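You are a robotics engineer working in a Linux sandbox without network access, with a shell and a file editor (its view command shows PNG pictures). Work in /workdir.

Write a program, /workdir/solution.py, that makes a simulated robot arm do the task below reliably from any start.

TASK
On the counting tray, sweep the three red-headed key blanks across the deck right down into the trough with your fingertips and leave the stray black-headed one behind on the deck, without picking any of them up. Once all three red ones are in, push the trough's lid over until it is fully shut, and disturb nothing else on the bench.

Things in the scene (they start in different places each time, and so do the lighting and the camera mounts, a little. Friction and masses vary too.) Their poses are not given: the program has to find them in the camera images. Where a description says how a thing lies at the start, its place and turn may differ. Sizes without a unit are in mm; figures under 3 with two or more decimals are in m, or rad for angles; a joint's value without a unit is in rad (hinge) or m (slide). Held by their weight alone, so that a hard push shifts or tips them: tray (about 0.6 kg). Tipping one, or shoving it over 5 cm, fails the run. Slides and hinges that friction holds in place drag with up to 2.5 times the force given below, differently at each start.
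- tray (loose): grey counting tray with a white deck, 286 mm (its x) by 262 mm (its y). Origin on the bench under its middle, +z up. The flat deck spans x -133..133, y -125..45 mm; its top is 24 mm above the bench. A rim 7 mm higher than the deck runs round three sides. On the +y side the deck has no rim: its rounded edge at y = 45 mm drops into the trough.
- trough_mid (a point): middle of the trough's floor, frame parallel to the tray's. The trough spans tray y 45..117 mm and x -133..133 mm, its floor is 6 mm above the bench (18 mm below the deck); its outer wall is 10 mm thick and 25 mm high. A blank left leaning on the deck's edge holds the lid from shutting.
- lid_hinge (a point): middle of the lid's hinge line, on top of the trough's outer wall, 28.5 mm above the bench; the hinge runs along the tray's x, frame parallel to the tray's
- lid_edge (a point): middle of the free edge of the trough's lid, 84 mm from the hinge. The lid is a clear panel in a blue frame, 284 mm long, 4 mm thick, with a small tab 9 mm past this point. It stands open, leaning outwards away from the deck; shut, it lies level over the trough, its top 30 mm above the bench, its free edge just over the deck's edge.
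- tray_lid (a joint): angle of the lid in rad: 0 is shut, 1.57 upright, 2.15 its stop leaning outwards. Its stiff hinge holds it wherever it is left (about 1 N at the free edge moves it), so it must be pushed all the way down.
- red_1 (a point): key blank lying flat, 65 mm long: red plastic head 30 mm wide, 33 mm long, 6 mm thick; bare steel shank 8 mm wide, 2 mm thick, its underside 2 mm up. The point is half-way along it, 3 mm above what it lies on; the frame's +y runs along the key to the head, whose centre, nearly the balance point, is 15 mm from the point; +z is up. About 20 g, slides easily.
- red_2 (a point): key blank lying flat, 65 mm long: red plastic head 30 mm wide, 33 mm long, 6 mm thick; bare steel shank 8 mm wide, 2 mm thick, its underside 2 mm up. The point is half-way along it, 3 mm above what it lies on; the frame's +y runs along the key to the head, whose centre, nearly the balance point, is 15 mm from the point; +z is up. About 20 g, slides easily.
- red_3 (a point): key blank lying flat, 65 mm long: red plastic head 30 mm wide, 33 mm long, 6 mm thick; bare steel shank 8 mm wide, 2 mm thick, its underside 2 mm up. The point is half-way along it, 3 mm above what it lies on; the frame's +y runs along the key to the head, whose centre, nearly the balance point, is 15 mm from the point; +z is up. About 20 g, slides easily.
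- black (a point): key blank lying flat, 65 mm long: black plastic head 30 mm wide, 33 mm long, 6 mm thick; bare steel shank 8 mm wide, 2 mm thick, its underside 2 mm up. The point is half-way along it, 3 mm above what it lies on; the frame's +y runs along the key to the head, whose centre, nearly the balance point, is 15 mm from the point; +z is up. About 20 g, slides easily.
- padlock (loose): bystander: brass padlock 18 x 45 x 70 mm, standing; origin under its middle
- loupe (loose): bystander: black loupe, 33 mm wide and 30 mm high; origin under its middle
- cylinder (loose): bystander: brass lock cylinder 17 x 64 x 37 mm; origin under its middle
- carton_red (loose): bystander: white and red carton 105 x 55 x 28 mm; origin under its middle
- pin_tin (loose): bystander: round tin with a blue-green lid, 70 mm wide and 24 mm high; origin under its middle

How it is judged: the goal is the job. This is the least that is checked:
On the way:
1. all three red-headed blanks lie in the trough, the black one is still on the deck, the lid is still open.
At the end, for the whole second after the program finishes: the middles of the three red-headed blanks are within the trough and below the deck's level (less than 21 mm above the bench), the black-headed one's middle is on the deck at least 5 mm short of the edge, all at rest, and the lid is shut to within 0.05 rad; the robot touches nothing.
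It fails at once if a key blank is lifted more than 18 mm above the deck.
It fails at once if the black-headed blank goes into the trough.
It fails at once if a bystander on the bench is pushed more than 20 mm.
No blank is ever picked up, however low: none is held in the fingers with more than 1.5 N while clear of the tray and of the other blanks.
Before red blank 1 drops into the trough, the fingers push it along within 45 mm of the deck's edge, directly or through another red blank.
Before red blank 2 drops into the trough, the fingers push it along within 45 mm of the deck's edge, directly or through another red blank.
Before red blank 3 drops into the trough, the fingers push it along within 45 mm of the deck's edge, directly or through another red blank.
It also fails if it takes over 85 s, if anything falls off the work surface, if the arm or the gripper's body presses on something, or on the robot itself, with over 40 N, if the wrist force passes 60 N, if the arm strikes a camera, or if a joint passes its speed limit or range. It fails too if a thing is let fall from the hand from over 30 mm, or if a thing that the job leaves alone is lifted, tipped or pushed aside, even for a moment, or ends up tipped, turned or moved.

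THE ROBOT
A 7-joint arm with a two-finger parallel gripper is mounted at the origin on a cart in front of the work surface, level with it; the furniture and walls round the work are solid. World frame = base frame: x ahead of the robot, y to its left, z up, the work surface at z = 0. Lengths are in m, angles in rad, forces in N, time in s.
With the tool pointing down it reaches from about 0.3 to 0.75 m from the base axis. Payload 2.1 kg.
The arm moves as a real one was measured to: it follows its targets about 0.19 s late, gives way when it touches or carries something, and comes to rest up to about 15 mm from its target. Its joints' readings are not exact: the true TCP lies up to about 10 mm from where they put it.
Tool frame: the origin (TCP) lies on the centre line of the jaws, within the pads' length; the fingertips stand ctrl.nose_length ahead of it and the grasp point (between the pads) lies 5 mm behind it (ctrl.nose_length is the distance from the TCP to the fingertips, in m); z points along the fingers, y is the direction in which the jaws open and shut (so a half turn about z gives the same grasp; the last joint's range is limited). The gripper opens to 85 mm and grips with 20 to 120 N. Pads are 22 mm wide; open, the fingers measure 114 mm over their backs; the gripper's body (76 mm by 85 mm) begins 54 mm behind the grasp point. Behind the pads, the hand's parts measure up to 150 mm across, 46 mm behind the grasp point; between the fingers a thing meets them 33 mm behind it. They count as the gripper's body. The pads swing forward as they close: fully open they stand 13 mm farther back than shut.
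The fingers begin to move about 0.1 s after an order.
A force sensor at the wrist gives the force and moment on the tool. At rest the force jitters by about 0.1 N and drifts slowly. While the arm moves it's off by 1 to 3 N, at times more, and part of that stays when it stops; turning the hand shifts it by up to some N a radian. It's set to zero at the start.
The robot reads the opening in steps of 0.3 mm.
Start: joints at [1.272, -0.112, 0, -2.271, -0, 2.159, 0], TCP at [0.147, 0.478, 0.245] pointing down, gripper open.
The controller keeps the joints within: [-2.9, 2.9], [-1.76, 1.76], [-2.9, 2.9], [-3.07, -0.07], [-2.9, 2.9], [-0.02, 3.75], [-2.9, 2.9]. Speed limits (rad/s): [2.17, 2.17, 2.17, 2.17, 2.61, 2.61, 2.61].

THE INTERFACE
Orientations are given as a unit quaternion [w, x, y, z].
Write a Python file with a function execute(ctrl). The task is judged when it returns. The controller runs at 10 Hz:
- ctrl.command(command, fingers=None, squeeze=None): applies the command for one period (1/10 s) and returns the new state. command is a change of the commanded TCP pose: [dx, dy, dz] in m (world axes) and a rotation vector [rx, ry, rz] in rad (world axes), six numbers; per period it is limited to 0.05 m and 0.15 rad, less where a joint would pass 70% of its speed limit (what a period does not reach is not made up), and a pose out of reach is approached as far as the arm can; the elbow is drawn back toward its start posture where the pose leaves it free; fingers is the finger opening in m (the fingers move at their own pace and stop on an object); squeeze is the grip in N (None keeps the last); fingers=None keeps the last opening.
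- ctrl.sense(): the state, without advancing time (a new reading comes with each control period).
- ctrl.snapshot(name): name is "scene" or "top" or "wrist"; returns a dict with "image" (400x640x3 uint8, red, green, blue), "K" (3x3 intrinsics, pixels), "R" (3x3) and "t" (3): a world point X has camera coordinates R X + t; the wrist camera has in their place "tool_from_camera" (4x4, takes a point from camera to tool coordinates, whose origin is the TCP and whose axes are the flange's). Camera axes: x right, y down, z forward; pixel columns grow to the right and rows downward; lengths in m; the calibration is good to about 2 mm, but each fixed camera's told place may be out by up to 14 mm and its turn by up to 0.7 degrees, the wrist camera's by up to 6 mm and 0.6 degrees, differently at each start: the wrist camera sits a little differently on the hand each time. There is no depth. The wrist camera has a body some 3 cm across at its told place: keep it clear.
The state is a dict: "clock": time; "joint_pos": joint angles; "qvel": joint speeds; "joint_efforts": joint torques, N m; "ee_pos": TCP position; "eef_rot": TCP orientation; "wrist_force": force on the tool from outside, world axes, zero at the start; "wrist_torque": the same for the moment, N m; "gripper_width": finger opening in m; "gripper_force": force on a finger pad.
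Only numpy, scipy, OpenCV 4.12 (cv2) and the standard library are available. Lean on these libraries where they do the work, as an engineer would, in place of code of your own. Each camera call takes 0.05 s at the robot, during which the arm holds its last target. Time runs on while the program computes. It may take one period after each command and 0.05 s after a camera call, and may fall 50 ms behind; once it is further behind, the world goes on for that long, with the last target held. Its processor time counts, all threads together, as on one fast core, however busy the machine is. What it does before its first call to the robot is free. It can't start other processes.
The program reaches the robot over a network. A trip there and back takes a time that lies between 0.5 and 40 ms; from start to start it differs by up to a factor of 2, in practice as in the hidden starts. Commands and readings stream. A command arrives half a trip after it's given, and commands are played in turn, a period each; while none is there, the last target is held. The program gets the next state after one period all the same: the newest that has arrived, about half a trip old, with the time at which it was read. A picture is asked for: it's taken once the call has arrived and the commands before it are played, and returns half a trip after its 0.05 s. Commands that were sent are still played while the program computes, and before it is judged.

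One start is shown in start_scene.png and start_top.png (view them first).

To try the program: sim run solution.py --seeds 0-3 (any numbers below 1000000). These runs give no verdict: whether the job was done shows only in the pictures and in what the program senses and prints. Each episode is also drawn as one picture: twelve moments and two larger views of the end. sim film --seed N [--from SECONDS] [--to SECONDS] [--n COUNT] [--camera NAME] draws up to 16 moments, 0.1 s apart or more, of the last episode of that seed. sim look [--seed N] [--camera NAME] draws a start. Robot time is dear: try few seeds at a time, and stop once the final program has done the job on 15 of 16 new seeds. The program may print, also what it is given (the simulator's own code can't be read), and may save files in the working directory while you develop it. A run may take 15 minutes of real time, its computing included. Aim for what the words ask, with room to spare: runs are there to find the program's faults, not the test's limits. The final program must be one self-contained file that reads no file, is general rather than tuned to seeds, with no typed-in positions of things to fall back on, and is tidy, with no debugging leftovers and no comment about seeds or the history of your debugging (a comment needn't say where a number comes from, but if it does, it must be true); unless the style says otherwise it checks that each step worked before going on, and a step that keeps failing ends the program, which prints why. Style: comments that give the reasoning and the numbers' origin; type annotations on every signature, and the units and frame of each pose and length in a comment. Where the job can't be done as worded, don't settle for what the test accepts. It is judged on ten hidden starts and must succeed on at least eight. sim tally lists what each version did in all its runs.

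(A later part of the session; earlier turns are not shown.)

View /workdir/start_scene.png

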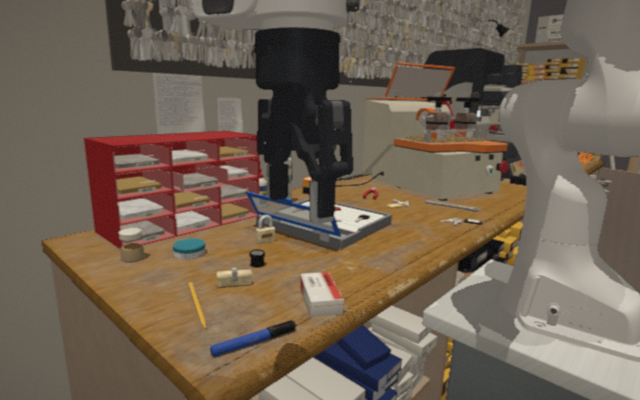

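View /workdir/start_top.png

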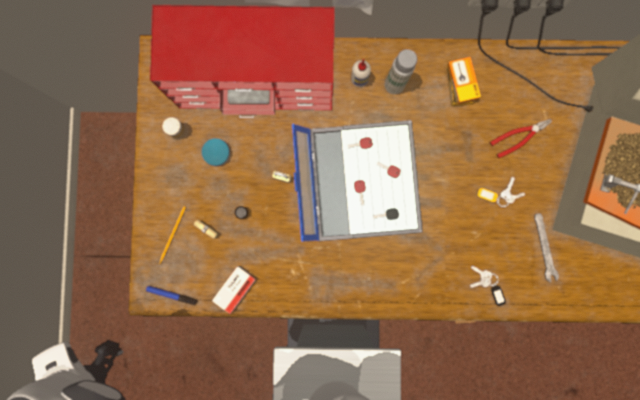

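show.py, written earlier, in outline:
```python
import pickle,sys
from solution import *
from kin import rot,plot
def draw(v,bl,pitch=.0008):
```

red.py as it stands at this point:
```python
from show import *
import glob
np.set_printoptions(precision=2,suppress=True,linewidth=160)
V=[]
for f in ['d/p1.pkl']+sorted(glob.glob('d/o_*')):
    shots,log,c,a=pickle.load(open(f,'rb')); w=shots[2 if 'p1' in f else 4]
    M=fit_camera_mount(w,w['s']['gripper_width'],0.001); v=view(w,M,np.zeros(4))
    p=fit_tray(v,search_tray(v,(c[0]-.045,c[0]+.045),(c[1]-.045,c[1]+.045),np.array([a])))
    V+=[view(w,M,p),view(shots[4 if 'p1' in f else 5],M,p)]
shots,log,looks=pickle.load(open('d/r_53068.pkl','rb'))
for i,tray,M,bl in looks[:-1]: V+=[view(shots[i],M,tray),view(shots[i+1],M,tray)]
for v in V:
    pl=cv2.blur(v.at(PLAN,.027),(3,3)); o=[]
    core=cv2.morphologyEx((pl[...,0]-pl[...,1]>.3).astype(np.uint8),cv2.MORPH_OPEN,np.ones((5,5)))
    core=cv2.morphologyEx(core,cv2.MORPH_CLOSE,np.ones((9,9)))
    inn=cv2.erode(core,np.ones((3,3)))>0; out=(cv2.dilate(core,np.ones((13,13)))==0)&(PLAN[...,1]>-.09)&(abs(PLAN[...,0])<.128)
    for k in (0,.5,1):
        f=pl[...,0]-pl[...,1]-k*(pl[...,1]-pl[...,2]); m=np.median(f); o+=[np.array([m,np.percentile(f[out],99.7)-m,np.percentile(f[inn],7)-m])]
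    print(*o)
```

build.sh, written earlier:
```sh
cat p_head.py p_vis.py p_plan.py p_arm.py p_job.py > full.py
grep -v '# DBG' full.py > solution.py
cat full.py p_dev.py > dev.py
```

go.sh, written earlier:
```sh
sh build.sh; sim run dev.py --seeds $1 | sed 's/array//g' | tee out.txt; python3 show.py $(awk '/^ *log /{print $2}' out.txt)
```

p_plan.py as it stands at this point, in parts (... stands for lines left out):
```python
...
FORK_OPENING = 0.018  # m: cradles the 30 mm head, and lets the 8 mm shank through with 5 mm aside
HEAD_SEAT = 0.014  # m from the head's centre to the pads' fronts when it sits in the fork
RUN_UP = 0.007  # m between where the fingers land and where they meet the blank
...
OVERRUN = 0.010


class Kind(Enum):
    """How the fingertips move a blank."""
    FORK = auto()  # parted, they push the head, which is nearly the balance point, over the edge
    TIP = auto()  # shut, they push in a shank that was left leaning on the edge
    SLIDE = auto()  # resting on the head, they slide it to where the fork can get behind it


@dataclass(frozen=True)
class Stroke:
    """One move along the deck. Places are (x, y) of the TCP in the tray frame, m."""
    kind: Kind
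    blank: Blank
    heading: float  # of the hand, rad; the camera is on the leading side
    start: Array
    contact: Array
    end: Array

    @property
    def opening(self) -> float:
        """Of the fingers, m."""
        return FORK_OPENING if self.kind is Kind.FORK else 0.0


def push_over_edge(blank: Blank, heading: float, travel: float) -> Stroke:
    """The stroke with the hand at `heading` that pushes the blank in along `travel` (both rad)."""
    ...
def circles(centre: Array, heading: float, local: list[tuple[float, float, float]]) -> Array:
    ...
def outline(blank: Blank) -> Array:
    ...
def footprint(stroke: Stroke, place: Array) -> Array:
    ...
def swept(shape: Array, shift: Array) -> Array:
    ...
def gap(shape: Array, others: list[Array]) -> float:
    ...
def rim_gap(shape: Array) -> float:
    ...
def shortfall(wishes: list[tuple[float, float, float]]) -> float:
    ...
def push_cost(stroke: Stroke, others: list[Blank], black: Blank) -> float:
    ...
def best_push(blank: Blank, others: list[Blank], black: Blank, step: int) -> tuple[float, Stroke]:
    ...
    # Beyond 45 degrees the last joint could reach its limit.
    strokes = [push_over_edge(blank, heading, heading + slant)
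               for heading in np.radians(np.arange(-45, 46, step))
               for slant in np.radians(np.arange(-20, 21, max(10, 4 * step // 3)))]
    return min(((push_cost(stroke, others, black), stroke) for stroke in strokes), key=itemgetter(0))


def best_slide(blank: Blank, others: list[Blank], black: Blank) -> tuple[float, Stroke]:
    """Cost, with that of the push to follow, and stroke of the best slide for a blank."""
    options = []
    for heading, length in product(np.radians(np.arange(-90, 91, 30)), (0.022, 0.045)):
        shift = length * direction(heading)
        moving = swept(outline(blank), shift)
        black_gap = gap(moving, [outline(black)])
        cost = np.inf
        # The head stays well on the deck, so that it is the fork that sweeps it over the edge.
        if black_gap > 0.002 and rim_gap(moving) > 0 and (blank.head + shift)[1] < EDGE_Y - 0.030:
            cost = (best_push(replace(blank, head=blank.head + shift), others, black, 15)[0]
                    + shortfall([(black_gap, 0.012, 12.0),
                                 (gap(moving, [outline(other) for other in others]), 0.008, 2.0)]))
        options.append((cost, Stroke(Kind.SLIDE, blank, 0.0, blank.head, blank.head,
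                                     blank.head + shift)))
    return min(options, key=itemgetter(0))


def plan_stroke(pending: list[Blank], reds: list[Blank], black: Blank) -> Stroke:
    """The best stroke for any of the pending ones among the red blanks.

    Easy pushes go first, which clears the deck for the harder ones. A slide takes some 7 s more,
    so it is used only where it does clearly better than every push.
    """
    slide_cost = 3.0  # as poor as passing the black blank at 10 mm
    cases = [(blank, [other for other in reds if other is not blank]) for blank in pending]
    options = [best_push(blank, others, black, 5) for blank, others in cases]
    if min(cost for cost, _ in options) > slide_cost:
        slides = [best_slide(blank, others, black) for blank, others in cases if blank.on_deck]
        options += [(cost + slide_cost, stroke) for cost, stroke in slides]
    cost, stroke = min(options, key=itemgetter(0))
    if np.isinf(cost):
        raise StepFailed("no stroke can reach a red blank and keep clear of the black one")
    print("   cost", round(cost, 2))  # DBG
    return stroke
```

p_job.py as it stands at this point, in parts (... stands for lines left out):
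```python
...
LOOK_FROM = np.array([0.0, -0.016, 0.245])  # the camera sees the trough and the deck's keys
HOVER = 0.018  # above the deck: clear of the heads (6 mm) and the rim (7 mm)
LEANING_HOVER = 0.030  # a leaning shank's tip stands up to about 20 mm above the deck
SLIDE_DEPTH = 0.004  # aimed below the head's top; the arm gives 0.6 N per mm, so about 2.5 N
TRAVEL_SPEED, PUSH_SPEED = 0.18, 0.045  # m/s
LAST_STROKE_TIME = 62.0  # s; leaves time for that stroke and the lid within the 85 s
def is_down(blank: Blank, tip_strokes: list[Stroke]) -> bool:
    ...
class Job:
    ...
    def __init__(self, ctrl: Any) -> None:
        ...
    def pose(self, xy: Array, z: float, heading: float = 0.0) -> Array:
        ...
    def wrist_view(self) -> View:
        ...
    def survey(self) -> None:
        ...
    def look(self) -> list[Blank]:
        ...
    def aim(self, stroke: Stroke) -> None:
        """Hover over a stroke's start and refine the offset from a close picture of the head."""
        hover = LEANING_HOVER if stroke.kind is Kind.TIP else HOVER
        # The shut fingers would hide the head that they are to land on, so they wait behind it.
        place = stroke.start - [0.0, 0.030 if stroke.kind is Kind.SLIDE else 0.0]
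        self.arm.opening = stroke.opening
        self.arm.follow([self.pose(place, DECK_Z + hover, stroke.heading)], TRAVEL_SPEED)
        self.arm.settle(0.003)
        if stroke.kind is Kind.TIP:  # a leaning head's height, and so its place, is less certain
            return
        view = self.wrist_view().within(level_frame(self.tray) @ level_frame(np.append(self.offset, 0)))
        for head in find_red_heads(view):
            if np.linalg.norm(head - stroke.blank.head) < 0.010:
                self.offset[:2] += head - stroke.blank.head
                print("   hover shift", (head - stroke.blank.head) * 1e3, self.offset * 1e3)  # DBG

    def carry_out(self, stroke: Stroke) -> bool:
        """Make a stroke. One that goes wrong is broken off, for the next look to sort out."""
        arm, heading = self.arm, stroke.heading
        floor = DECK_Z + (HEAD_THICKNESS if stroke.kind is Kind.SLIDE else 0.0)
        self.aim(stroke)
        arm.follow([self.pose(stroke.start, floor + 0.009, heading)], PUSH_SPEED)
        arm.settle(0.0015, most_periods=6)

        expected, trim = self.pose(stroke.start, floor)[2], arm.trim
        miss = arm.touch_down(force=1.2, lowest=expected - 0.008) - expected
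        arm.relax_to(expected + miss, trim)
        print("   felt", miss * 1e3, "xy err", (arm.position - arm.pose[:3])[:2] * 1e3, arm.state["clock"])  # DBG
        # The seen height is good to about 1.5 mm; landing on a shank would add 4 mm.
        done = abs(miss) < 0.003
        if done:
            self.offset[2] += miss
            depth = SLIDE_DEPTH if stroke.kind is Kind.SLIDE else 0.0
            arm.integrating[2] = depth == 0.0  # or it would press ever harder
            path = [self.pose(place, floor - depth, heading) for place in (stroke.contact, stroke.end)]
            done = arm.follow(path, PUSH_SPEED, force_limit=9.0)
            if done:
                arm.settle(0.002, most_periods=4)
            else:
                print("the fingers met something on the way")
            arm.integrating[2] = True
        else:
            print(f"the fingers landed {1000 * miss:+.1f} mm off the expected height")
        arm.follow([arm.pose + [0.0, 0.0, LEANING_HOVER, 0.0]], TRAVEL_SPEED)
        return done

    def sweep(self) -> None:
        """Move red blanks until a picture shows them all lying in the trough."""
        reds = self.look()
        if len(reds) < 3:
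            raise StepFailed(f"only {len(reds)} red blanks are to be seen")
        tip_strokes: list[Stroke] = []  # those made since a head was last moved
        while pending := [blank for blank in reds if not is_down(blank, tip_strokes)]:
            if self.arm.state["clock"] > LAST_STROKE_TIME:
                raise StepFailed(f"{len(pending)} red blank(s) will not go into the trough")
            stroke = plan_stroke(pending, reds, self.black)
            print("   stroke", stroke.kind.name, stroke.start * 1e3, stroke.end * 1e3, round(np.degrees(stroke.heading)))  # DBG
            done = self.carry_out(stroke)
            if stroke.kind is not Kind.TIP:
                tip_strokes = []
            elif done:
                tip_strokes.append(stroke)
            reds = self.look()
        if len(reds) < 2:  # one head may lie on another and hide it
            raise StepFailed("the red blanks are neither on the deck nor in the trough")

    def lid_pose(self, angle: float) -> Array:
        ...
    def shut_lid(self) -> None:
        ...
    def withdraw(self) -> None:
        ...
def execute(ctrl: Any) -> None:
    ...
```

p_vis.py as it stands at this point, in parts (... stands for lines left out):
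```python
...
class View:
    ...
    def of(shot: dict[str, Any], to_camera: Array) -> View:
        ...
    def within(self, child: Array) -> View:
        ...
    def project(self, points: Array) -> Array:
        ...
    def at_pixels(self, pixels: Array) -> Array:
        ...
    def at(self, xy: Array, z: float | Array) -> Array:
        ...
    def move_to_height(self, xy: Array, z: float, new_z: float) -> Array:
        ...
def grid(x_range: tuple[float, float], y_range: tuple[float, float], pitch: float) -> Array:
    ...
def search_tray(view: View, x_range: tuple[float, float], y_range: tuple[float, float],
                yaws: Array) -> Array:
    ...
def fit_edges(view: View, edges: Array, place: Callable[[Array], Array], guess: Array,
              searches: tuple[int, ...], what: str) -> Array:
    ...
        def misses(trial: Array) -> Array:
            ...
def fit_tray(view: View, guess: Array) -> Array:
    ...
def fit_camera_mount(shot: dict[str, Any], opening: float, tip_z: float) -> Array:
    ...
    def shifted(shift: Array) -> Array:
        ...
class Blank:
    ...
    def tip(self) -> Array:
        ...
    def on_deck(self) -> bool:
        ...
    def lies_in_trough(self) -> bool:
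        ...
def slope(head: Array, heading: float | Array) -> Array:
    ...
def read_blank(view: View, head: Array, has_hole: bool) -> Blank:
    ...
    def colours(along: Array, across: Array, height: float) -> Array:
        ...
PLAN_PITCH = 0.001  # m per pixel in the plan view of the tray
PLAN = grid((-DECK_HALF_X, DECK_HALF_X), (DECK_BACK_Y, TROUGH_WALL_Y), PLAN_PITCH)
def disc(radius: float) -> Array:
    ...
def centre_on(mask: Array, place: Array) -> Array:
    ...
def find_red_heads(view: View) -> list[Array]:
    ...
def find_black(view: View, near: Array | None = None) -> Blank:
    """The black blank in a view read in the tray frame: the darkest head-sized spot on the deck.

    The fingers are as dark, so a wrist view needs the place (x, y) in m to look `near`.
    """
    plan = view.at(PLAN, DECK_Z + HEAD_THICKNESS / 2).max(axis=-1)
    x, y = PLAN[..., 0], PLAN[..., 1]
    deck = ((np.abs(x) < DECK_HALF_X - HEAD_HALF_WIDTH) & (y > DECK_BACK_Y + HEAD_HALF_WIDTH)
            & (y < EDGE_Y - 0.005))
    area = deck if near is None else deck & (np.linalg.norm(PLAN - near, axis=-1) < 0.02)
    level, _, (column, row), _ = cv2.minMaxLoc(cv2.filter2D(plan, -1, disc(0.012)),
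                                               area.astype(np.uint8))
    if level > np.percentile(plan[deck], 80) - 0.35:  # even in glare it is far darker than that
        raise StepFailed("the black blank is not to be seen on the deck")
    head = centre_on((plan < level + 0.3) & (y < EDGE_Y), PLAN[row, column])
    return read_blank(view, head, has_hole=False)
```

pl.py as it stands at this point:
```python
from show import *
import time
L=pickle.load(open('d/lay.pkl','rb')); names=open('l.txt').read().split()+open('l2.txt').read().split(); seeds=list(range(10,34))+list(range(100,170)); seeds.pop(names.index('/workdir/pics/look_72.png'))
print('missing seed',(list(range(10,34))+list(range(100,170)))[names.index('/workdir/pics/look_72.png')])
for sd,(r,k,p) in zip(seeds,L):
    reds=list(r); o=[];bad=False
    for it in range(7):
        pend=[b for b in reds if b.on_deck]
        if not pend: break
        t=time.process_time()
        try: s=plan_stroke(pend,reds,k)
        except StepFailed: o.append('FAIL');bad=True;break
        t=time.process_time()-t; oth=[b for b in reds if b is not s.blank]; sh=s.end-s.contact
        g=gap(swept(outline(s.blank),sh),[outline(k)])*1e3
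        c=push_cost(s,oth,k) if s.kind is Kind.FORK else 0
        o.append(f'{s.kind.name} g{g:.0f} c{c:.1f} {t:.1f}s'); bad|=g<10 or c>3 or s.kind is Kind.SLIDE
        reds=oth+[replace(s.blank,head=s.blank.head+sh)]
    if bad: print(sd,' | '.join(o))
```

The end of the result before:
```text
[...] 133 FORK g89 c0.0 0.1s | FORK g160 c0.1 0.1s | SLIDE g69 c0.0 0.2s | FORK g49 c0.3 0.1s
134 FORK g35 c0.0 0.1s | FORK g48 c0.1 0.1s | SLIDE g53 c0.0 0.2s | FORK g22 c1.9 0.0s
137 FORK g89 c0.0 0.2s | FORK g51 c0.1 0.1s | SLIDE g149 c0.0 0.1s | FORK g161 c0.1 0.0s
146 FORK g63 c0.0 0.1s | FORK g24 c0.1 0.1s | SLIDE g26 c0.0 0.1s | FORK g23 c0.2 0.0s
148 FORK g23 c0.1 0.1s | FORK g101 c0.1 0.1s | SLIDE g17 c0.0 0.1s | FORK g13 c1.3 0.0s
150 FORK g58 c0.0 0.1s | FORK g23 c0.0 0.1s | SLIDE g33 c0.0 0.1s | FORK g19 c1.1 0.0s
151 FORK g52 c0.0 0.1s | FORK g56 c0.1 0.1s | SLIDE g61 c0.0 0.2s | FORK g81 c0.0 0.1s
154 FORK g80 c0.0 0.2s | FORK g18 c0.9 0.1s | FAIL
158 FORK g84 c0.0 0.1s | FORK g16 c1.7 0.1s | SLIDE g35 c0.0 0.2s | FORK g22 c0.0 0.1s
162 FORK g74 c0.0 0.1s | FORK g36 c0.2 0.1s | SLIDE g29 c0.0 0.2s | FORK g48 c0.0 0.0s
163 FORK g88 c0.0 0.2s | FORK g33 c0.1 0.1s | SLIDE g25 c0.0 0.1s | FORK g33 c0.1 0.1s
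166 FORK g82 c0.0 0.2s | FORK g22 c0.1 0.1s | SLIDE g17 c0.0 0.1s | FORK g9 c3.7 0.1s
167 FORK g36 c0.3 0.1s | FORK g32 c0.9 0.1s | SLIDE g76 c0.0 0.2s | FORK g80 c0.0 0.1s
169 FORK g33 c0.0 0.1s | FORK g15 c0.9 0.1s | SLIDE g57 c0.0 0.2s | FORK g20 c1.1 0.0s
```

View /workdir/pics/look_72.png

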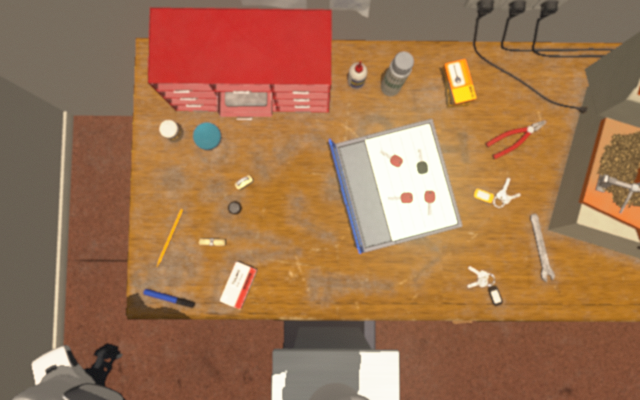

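```bash
cd /workdir; python3 - <<'E'
def sub(f,a,b):
    s=open(f).read(); assert a in s,a; open(f,'w').write(s.replace(a,b))
s=open('p_plan.py').read()
a=s.index('def best_slide'); b=s.index('def plan_stroke')
s=s[:a]+'''def best_slide(blank: Blank, others: list[Blank], black: Blank) -> tuple[float, Stroke | None]:
    """Cost, with that of the push to follow, and stroke of the best slide for a blank."""
    best_cost, best = np.inf, None
    for turn, length, heading in product(np.radians([0, 35, -35, 70, -70]), (0.022, 0.045, 0.070),
                                         np.radians(np.arange(-120, 121, 30))):
        cost = 15 * length + 0.8 * abs(turn)  # the longer the move, the less sure its outcome
        end = blank.head + length * direction(heading)
        # The head stays well on the deck, so that it is the fork that sweeps it over the edge.
        if cost >= best_cost or end[1] > EDGE_Y - 0.030:
            continue
        stages = [Blank(blank.head + share * (end - blank.head), blank.heading + share * turn)
                  for share in np.linspace(0, 1, 9)]
        moving = np.vstack([outline(stage) for stage in stages])
        black_gap = gap(moving, [outline(black)])
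        if black_gap < 0.002 or rim_gap(moving) < 0:
            continue
        cost += shortfall([(black_gap, 0.014, 12.0),
                           (gap(moving, [outline(other) for other in others]), 0.008, 2.0)])
        cost += best_push(stages[-1], others, black, 15)[0]
        if cost < best_cost:
            best_cost = cost
            best = Stroke(Kind.SLIDE, blank, -turn / 2, blank.head, blank.head, end, turn)
    return best_cost, best


'''+s[b:]
s=s.replace('''    end: Array

''','''    end: Array
    turn: float = 0.0  # of the hand between contact and end, rad

''').replace('''        return FORK_OPENING if self.kind is Kind.FORK else 0.0
''','''        # For a slide the tips span 21 mm, which just fits the head's flat top and turns it best.
        return {Kind.FORK: FORK_OPENING, Kind.TIP: 0.0, Kind.SLIDE: 0.006}[self.kind]
''').replace("slide_cost = 3.0  # as poor as passing the black blank at 10 mm","slide_cost = 2.0  # about as poor as passing the black blank at 12 mm").replace("they slide it to where the fork can get behind it","they slide and turn it to where the fork can work")
s=s.replace("    if np.isinf(cost):","    if stroke is None or np.isinf(cost):")
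open('p_plan.py','w').write(s)
sub('p_job.py',"""            path = [self.pose(place, floor - depth, heading) for place in (stroke.contact, stroke.end)]
""","""            path = [self.pose(stroke.contact, floor - depth, heading),
                    self.pose(stroke.end, floor - depth, heading + stroke.turn)]
""")
sub('p_job.py',"The shut fingers would hide","The fingers would hide")
sub('p_job.py',"stroke.start - [0.0, 0.030 if stroke.kind is Kind.SLIDE else 0.0]","stroke.start - (0.030 if stroke.kind is Kind.SLIDE else 0.0) * direction(stroke.heading)")
sub('p_job.py',"round(np.degrees(stroke.heading)))  # DBG","round(np.degrees(stroke.heading)), round(np.degrees(stroke.turn)))  # DBG")
sub('p_vis.py','''    plan = view.at(PLAN, DECK_Z + HEAD_THICKNESS / 2).max(axis=-1)
''','''    colours = view.at(PLAN, DECK_Z + HEAD_THICKNESS / 2)
    plan = 2 * colours[..., 0] - colours[..., 1]  # brightness in which a shaded red head is light
''')
sub('pl.py',"head=s.blank.head+sh)","head=s.blank.head+sh,heading=s.blank.heading+s.turn)")
sub('pl.py',"f'{s.kind.name} g","f'{s.kind.name} {np.degrees(s.turn):.0f} g")
E
sh build.sh; python3 pl.py | grep -v cost; sh go.sh 32,154,106,18
```

View /workdir/m.png

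View /workdir/m2.png

```text
missing seed 138
15 FORK 0 g67 c0.1 0.2s | FORK 0 g12 c2.1 0.7s | SLIDE 70 g57 c0.0 0.4s | FORK 0 g23 c0.0 0.0s
18 FORK 0 g44 c0.3 0.2s | SLIDE 0 g43 c0.0 1.0s | FORK 0 g23 c0.1 0.1s | SLIDE 70 g34 c0.0 0.7s | FORK 0 g36 c0.0 0.0s
19 FORK 0 g20 c0.0 0.2s | FORK 0 g93 c0.8 0.1s | SLIDE 0 g13 c0.0 0.5s | FORK 0 g18 c3.0 0.6s
25 FORK 0 g85 c0.0 0.1s | FORK 0 g27 c0.9 0.1s | SLIDE 0 g31 c0.0 0.1s | FORK 0 g28 c0.1 0.1s
28 FORK 0 g30 c0.0 0.1s | FORK 0 g40 c0.0 0.1s | SLIDE 0 g49 c0.0 0.1s | FORK 0 g56 c0.1 0.1s
29 FORK 0 g62 c0.1 0.1s | FORK 0 g28 c0.9 0.1s | SLIDE 0 g64 c0.0 0.6s | FORK 0 g28 c0.8 0.1s
32 FORK 0 g65 c0.0 0.2s | FORK 0 g17 c1.2 0.1s | SLIDE 0 g29 c0.0 0.1s | FORK 0 g27 c0.1 0.0s
33 FORK 0 g48 c0.0 0.2s | FORK 0 g20 c1.9 0.1s | SLIDE -35 g28 c0.0 0.5s | FORK 0 g30 c0.0 0.0s
102 FORK 0 g58 c0.0 0.2s | FORK 0 g17 c0.7 0.1s | SLIDE 0 g26 c0.0 0.1s | FORK 0 g20 c0.0 0.0s
106 FORK 0 g70 c0.0 0.2s | FORK 0 g32 c0.0 0.1s | FORK 0 g4 c8.3 0.7s
115 FORK 0 g71 c0.0 0.2s | FORK 0 g25 c1.2 0.1s | SLIDE 0 g38 c0.0 0.1s | FORK 0 g18 c0.2 0.1s
120 FORK 0 g64 c0.1 0.2s | FORK 0 g20 c1.5 0.1s | SLIDE -35 g10 c0.0 0.4s | FORK 0 g25 c0.0 0.0s
133 FORK 0 g89 c0.0 0.3s | FORK 0 g160 c0.1 0.1s | SLIDE 0 g69 c0.0 0.1s | FORK 0 g49 c0.3 0.1s
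134 FORK 0 g35 c0.0 0.2s | FORK 0 g48 c0.1 0.1s | SLIDE -70 g50 c0.0 0.9s | FORK 0 g21 c0.1 0.0s
137 FORK 0 g89 c0.0 0.2s | FORK 0 g51 c0.1 0.2s | SLIDE 0 g133 c0.0 0.2s | FORK 0 g133 c0.1 0.1s
146 FORK 0 g63 c0.0 0.2s | FORK 0 g24 c0.1 0.1s | SLIDE 0 g26 c0.0 0.4s | FORK 0 g23 c0.2 0.0s
148 FORK 0 g23 c0.1 0.1s | FORK 0 g101 c0.1 0.1s | SLIDE 35 g33 c0.0 0.3s | FORK 0 g21 c0.0 0.0s
150 FORK 0 g58 c0.0 0.2s | FORK 0 g23 c0.0 0.1s | SLIDE 0 g33 c0.0 0.8s | FORK 0 g21 c0.4 0.0s
151 FORK 0 g52 c0.0 0.2s | FORK 0 g56 c0.1 0.1s | SLIDE 0 g61 c0.0 0.1s | FORK 0 g81 c0.0 0.1s
154 FORK 0 g80 c0.0 0.2s | FORK 0 g18 c0.9 0.1s | SLIDE -70 g35 c0.0 0.9s | FORK 0 g15 c1.1 0.0s
158 FORK 0 g84 c0.0 0.1s | FORK 0 g16 c1.7 0.1s | SLIDE 0 g35 c0.0 0.1s | FORK 0 g22 c0.0 0.1s
162 FORK 0 g74 c0.0 0.2s | FORK 0 g36 c0.2 0.1s | SLIDE 0 g29 c0.0 0.1s | FORK 0 g48 c0.0 0.1s
163 FORK 0 g88 c0.0 0.2s | FORK 0 g33 c0.1 0.1s | SLIDE 0 g25 c0.0 0.2s | FORK 0 g33 c0.1 0.1s
166 FORK 0 g82 c0.0 0.1s | FORK 0 g22 c0.1 0.1s | SLIDE 35 g17 c0.0 0.3s | FORK 0 g31 c0.0 0.0s
167 FORK 0 g36 c0.3 0.1s | FORK 0 g32 c0.9 0.1s | SLIDE 0 g65 c0.0 0.2s | FORK 0 g60 c0.0 0.1s
169 FORK 0 g33 c0.0 0.2s | FORK 0 g15 c0.9 0.1s | SLIDE -35 g43 c0.0 0.9s | FORK 0 g19 c0.3 0.0s
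seed 32: ran (53.23 s, 0.78 s of it while the program computed)
  peaks (forces smoothed over 0.04 s; joint_speed as a share of its limit): {'wrist_N': 7.57, 'joint_speed': 0.31}
  printed:
    t=5.5 [0.5468 0.0047 0.0006 -0.1160] [(([-2.6, -73.5]), -70, -57), (([89.8, -56.2]), 70, -40), (([-86.4, -81.2]), -4, -33), (([-36.7, -20.8]), 34, 19)]
       cost 0.03
       stroke FORK [87.0 -88.0] [98.6 44.8] -5 0
       hover shift [-3.7 1.6] [-3.7 1.6 0.0000]
       felt 0.9167719687312031 xy err [-0.2337 -0.4592] 9.7583
    t=15.1 [0.5464 0.0042 0.0006 -0.1174] [(([-2.6, -73.5]), -72, -58), (([100.7, 61.3]), 90, 61), (([-86.3, -81.3]), -4, -33), (([-36.0, -21.1]), 36, 18)]
       cost 1.25
       stroke FORK [-16.1 -102.5] [54.5 48.8] -25 0
       hover shift [0.9 0.8] [-2.7 2.3 0.9]
       felt -0.1820693115541644 xy err [-0.2994 0.4529] 18.8
    t=25.0 [0.5466 0.0044 0.0008 -0.1172] [(([58.3, 69.6]), -106, 56), (([-86.3, -81.2]), -2, -33), (([101.9, 62.0]), 60, 86), (([-36.2, -20.4]), 36, 19)]
       cost 2.38
       stroke SLIDE [-86.3 -81.2] [-105.4 -70.2] 0 0
       hover shift [0.5760 -0.5730] [-2.2 1.8 0.7]
       felt 0.14325604857623464 xy err [-0.1155 -0.0232] 28.85
    t=32.2 [0.5467 0.0044 0.0010 -0.1169] [(([58.4, 69.5]), -106, 56), (([-100.5, -71.3]), -4, -23), (([102.0, 61.9]), 110, 45), (([-36.4, -21.0]), 34, 19)]
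       cost 0.11
       stroke FORK [-100.5 -103.3] [-100.5 44.0] 0 0
       hover shift [-0.2351 0.4097] [-2.4 2.2 0.9]
       felt -0.6769866182443213 xy err [-0.1285 0.1193] 35.7583
    t=41.5 [0.5468 0.0043 0.0009 -0.1170] [(([58.3, 69.5]), -106, 56), (([-98.8, 64.3]), -10, 112), (([101.7, 62.0]), 94, 59), (([-36.2, -21.0]), 36, 18)]
       lid -0.7574652892630915
    done: three red blanks in the trough, the black one on the deck, the lid shut
    log 53079
seed 154: ran (54.02 s, 1.42 s of it while the program computed)
  peaks (forces smoothed over 0.04 s; joint_speed as a share of its limit): {'wrist_N': 7.78, 'joint_speed': 0.4}
  printed:
    t=5.6 [0.5497 -0.1653 -0.0003 -0.1809] [(([-63.1, -68.3]), 62, -45), (([97.9, -29.9]), -4, 18), (([9.8, -55.7]), -144, -95), (([-60.6, 2.2]), -84, 7)]
       cost 0.05
       stroke FORK [95.1 -61.8] [104.5 44.8] -5 0
       hover shift [-3.9 0.5176] [-3.9 0.5176 0.0000]
       felt 1.8800376862133232 xy err [0.1291 0.3360] 9.7
    t=14.6 [0.5497 -0.1652 -0.0004 -0.1816] [(([-62.9, -68.1]), 62, -45), (([9.9, -55.6]), -144, -95), (([104.5, 64.4]), -12, 112), (([-60.5, 2.2]), -82, 9)]
       cost 0.31
       stroke FORK [-3.7 -84.6] [58.6 48.8] -25 0
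       hover shift [0.4986 0.9] [-3.4 1.4 1.9]
       felt -0.09304195948003219 xy err [-0.1427 0.6138] 18.2583
    t=23.9 [0.5498 -0.1651 -0.0002 -0.1815] [(([-62.9, -68.1]), 62, -45), (([60.6, 68.6]), -108, 54), (([105.4, 64.7]), -10, 112), (([-60.6, 2.2]), -84, 7)]
       cost 4.82
       stroke SLIDE [-62.9 -68.1] [-107.9 -68.1] 35 -70
       hover shift [0.1031 0.3510] [-3.3 1.8 1.8]
       felt 0.009634727704634083 xy err [0.4266 0.4818] 28.2167
    t=32.7 [0.5501 -0.1652 -0.0000 -0.1812] [(([60.6, 68.6]), -108, 54), (([-105.5, -68.2]), -8, -20), (([105.4, 64.6]), -10, 112), (([-60.6, 2.2]), -84, 7)]
       cost 2.23
       stroke FORK [-105.5 -100.2] [-105.5 44.0] 0 0
       hover shift [-0.3944 0.3162] [-3.7 2.1 1.8]
       felt -0.5356952873906349 xy err [-0.0076 0.1186] 36.5417
    t=42.3 [0.5499 -0.1652 -0.0001 -0.1812] [(([60.6, 68.7]), -108, 54), (([-106.3, 64.7]), -12, 112), (([105.5, 65.2]), -10, 113), (([-60.6, 2.2]), -84, 7)]
       lid -0.7936711967062928
    done: three red blanks in the trough, the black one on the deck, the lid shut
    log 24905
seed 106: ran (43.39 s, 0.72 s of it while the program computed)
  peaks (forces smoothed over 0.04 s; joint_speed as a share of its limit): {'wrist_N': 7.11, 'joint_speed': 0.3}
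  printed:
    t=5.2 [0.5479 -0.1752 0.0006 -0.0255] [(([-22.8, -22.4]), 66, -3), (([91.9, -21.5]), -14, 26), (([-70.2, -59.0]), 24, -15), (([36.9, -65.5]), 10, -18)]
       cost 0.02
       stroke FORK [94.6 -53.4] [86.0 44.8] 5 0
       hover shift [-2.3 3.3] [-2.3 3.3 0.0000]
       felt 0.9115358632074549 xy err [0.5582 0.9] 9.5
    t=14.2 [0.5475 -0.1747 0.0003 -0.0264] [(([-22.8, -22.7]), 66, -3), (([82.8, 65.4]), -28, 108), (([-70.1, -61.6]), 24, -17), (([36.9, -65.8]), 10, -18)]
       cost 0.06
       stroke FORK [-25.6 -54.6] [-16.9 44.8] -5 0
       hover shift [1.0 0.3843] [-1.3 3.7 0.9]
       felt 0.07427599255650091 xy err [-0.0976 0.2600] 17.8583
    t=22.4 [0.5473 -0.1745 -0.0003 -0.0262] [(([-16.7, 62.2]), 92, 60), (([82.9, 65.5]), -28, 108), (([-70.0, -59.1]), 26, -15), (([36.9, -65.7]), 10, -18)]
       cost 0.06
       stroke FORK [-64.4 -90.6] [-88.5 45.7] 10 0
       hover shift [0.6298 -3.1] [-0.6548 0.5582 1.0]
       felt 0.4922942087348739 xy err [0.2391 0.4618] 26.2833
    t=31.8 [0.5478 -0.1748 0.0007 -0.0266] [(([-16.7, 62.3]), 92, 61), (([82.8, 65.5]), -28, 108), (([-91.7, 64.7]), 18, 111), (([36.8, -65.5]), 10, -18)]
       lid -1.7760058008960342
    done: three red blanks in the trough, the black one on the deck, the lid shut
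    log 645
seed 18: ran (67.84 s, 1.41 s of it while the program computed)
  peaks (forces smoothed over 0.04 s; joint_speed as a share of its limit): {'wrist_N': 8.48, 'joint_speed': 0.4}
  printed:
    t=5.8 [0.5997 -0.1568 0.0008 -0.2611] [(([-87.5, -50.0]), -84, -45), (([64.9, 1.0]), -130, -30), (([44.1, -63.4]), 32, -22), (([-38.7, 8.5]), -72, 23)]
       cost 0.35
       stroke FORK [56.6 -29.9] [77.1 46.7] -15 0
       hover shift [-3.5 3.7] [-3.5 3.7 0.0000]
       felt 0.8445315024279421 xy err [-0.0299 -0.8] 9.7083
    t=13.9 [0.5999 -0.1560 0.0007 -0.2597] [(([-87.5, -50.0]), -84, -45), (([76.0, 67.4]), -86, 71), (([44.1, -63.7]), 32, -23), (([-40.2, 8.5]), -74, 22)]
       cost 1.21
       stroke FORK [30.5 -92.7] [96.6 48.8] -25 0
       hover shift [-0.8 -0.4027] [-4.3 3.3 0.8]
       felt 0.058545912228251396 xy err [-0.3509 0.6744] 17.775
    t=23.7 [0.6000 -0.1559 0.0005 -0.2610] [(([-87.5, -50.1]), -86, -47), (([96.5, 68.7]), 38, 107), (([70.1, 66.8]), -120, 43), (([-40.3, 8.3]), -72, 23)]
       cost 2.95
       stroke TIP [116.9 26.4] [110.2 44.7] 20 0
       felt -0.2826082999180246 xy err [-0.3138 -0.7] 27.7167
    t=30.8 [0.5998 -0.1560 0.0007 -0.2600] [(([-87.4, -50.0]), -86, -47), (([96.6, 68.6]), 38, 107), (([70.2, 66.7]), -118, 45), (([-40.2, 8.5]), -74, 22)]
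       cost 3.34
       stroke SLIDE [-87.4 -50.0] [-109.4 -50.0] -35 70
       hover shift [0.2518 -0.3741] [-4.0 2.9 0.6205]
       felt 0.46595294018993844 xy err [-0.2436 0.9] 35.2333
    t=39.7 [0.6004 -0.1557 0.0011 -0.2608] [(([96.2, 68.8]), 38, 107), (([-106.4, -51.3]), -18, -5), (([70.1, 66.7]), -118, 45), (([-40.4, 8.5]), -74, 22)]
       cost 0.02
       stroke FORK [-106.4 -83.3] [-106.4 44.0] 0 0
       hover shift [0.3716 -0.1686] [-3.6 2.8 1.1]
       felt -0.9988309382978691 xy err [-0.2303 0.6385] 43.4083
    t=48.8 [0.6001 -0.1560 0.0009 -0.2600] [(([96.4, 68.7]), 38, 107), (([-107.5, 66.6]), -26, 110), (([70.2, 66.8]), -118, 45), (([-40.1, 8.6]), -74, 22)]
       cost 3.2
       stroke TIP [117.8 27.8] [113.6 44.7] 20 0
       felt 0.2757706621516129 xy err [-0.4107 -0.2212] 52.925
    t=56.0 [0.5999 -0.1563 0.0008 -0.2608] [(([96.4, 68.8]), 56, 96), (([-107.6, 66.6]), -24, 111), (([70.1, 66.8]), -120, 43), (([-40.3, 8.5]), -74, 22)]
       lid -0.7801508973399804
    done: three red blanks in the trough, the black one on the deck, the lid shut
    log 63069
seed 18 drawn, picture: /workdir/pics/film_17_18.png
seed 32 drawn, picture: /workdir/pics/film_17_32.png
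seed 106 drawn, picture: /workdir/pics/film_17_106.png
seed 154 drawn, picture: /workdir/pics/film_17_154.png
4 run
```

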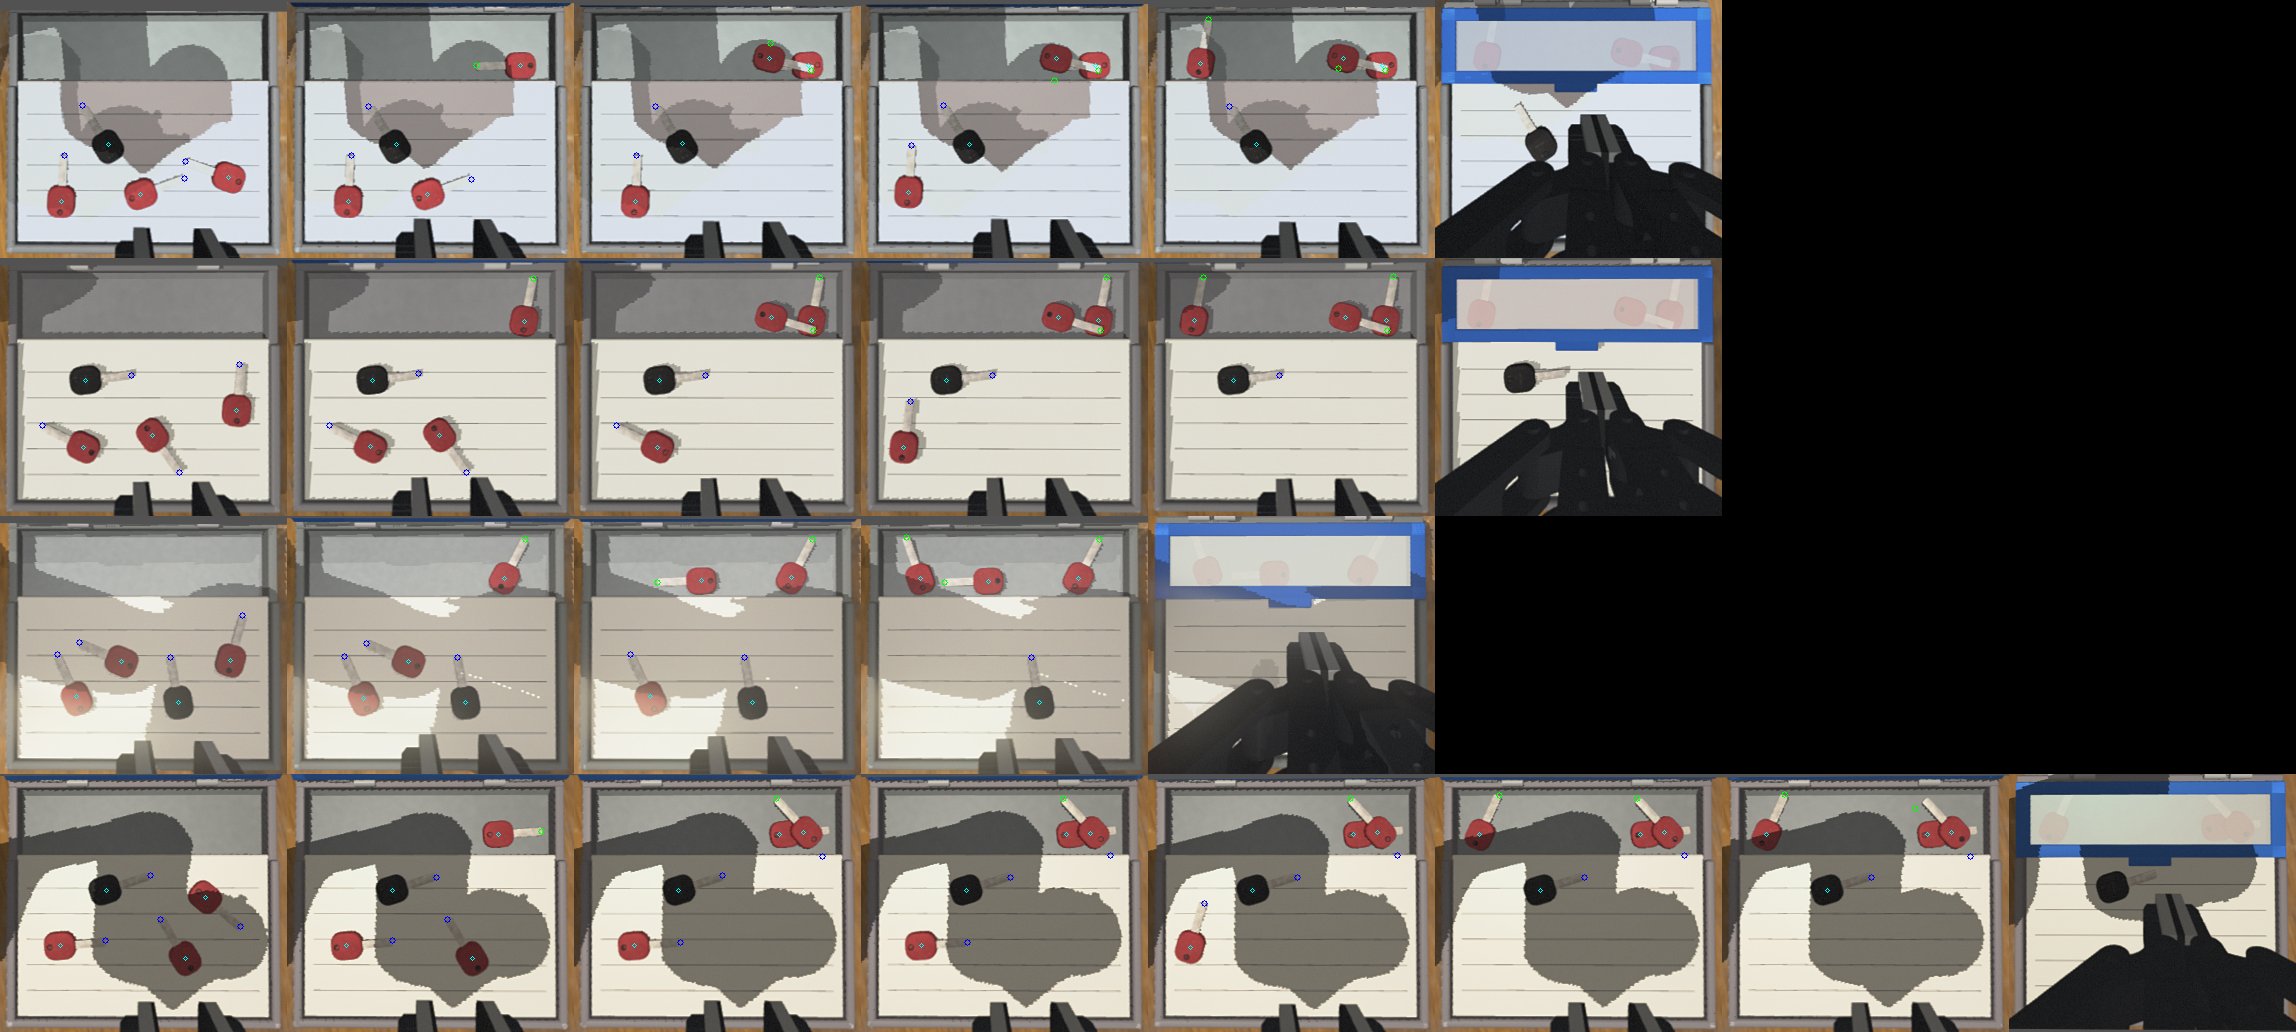

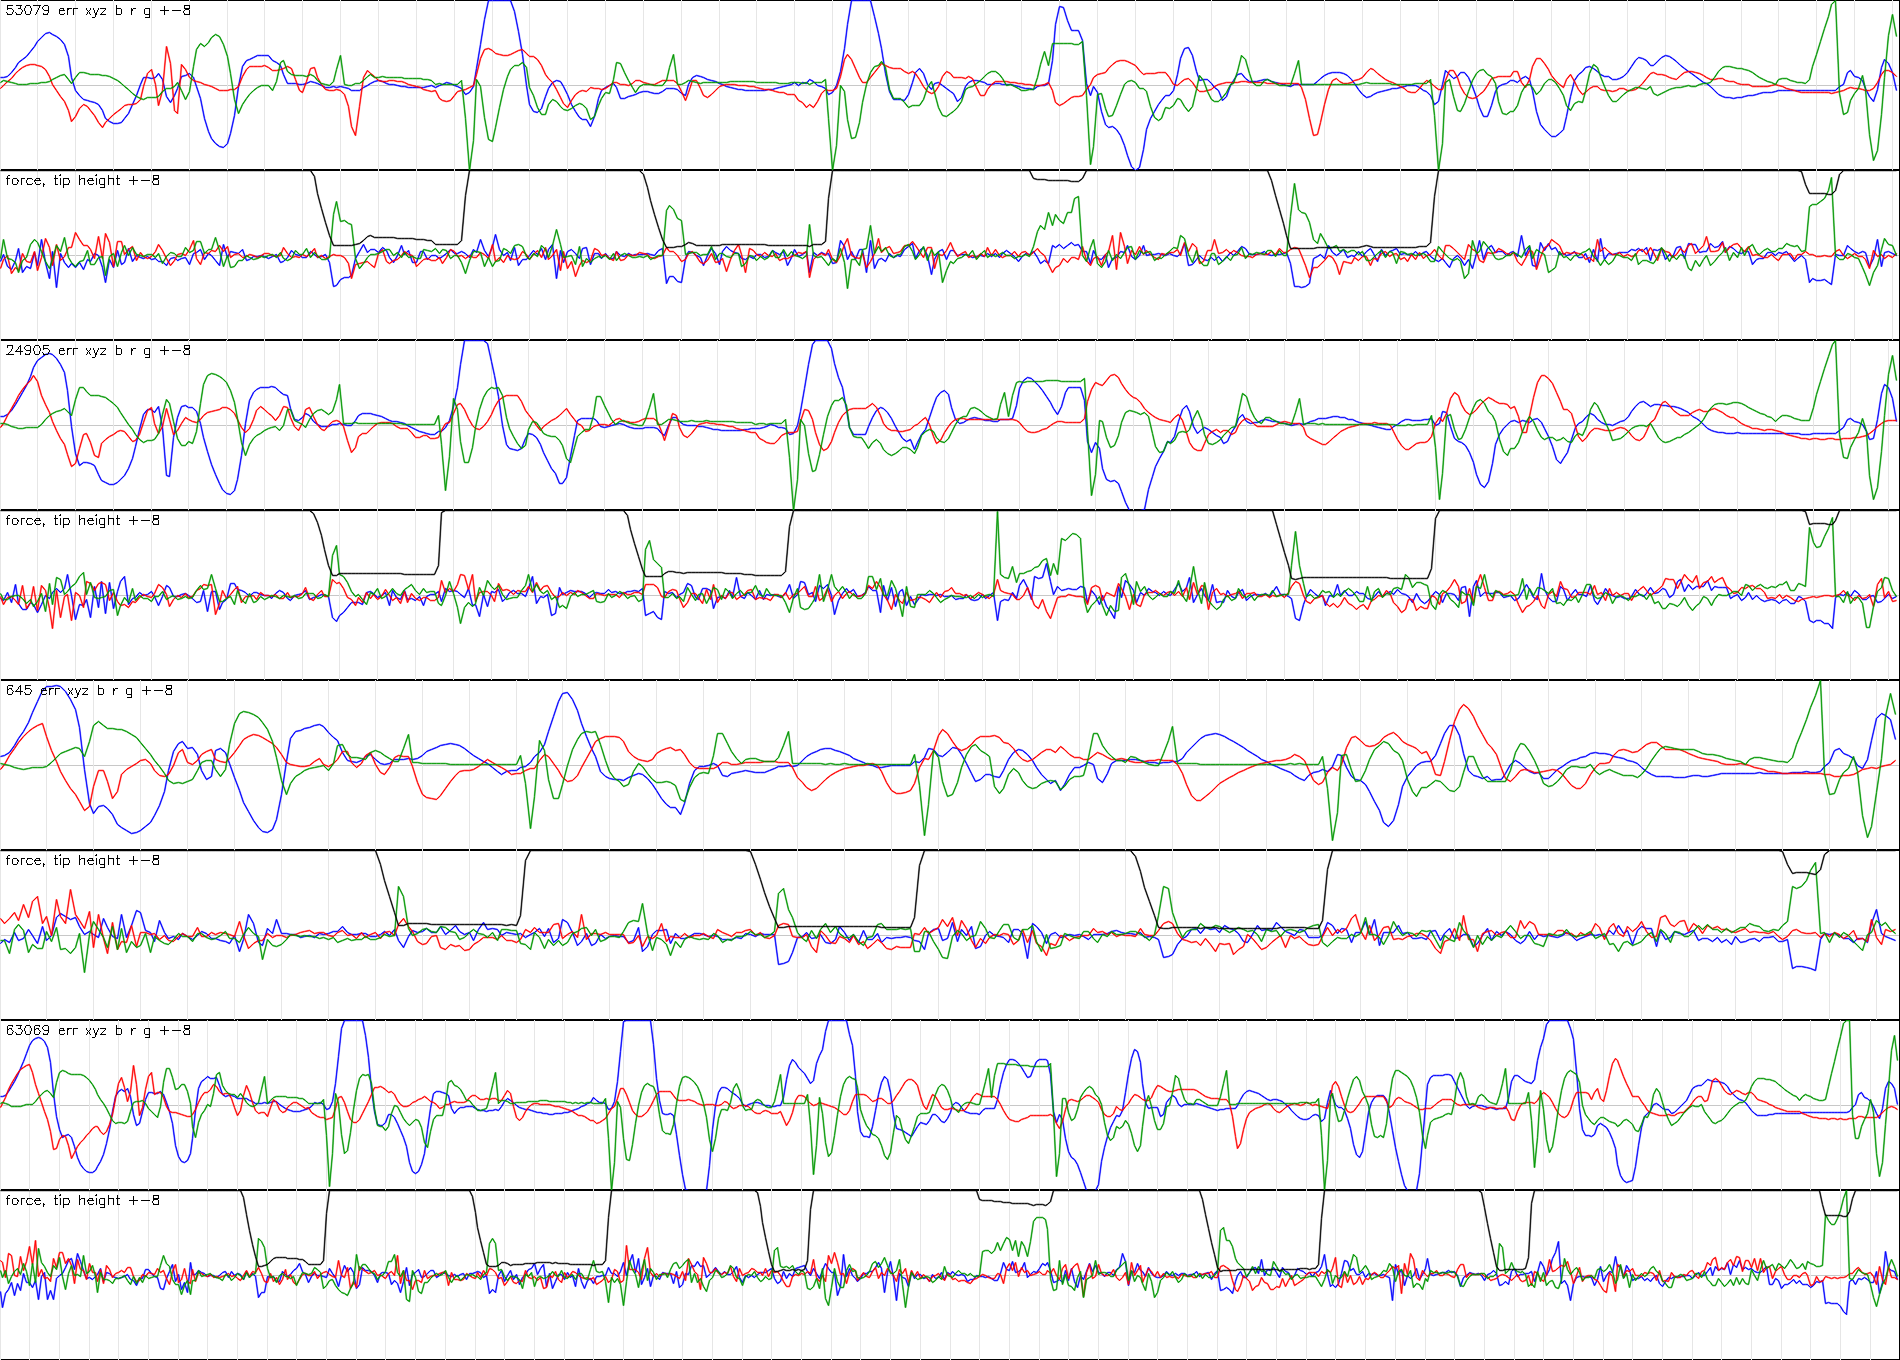

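```bash
cd /workdir; cat > red.py <<'E'
from show import *
import glob
np.set_printoptions(precision=2,suppress=True,linewidth=160)
for f in sorted(glob.glob('d/r_*')):
  shots,log,looks=pickle.load(open(f,'rb')); R=[]
  for i,tray,M,bl in looks:
    v=view(shots[i],M,tray); pl=cv2.blur(v.at(PLAN,.027),(3,3))
    d=[np.linalg.norm(PLAN-(v.move_to_height(h,.009,.027) if h[1]>.05 else h),axis=-1) for h,a in bl[:-1]]
    out=np.min(d,0)>.024
    r=pl[...,0]-pl[...,1]; m=np.median(r); r=r-m
    lin=np.exp(pl[...,0])-np.exp(pl[...,1]+m)
    R.append([np.percentile(r[out],99.5),min(np.percentile(r[x<.012],25) for x in d),np.percentile(lin[out],99.5),min(np.percentile(lin[x<.012],25) for x in d)])
  R=np.array(R); print(f,R[:,[0,2]].max(0),R[:,[1,3]].min(0))
shots,log,looks=pickle.load(open('d/r_645.pkl','rb'))
cv2.imwrite('m.png',np.vstack([np.hstack([shots[i]['image'][...,::-1] for i in r]) for r in ((2,4,5),(6,7,8))]))
E
python3 red.py
```

View /workdir/m.png

```text
d/r_1766.pkl [0.04 8.67] [ 0.64 38.92]
d/r_24905.pkl [0.04 7.69] [ 0.52 54.7 ]
d/r_35158.pkl [0.04 7.83] [ 0.73 53.03]
d/r_53068.pkl [ 0.05 10.42] [ 0.38 31.39]
d/r_53079.pkl [ 0.08 14.49] [ 0.15 25.41]
d/r_57798.pkl [0.05 6.49] [ 0.83 89.81]
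d/r_63069.pkl [0.04 5.22] [ 0.64 40.97]
d/r_645.pkl [0.02 2.95] [ 0.21 31.34]
```

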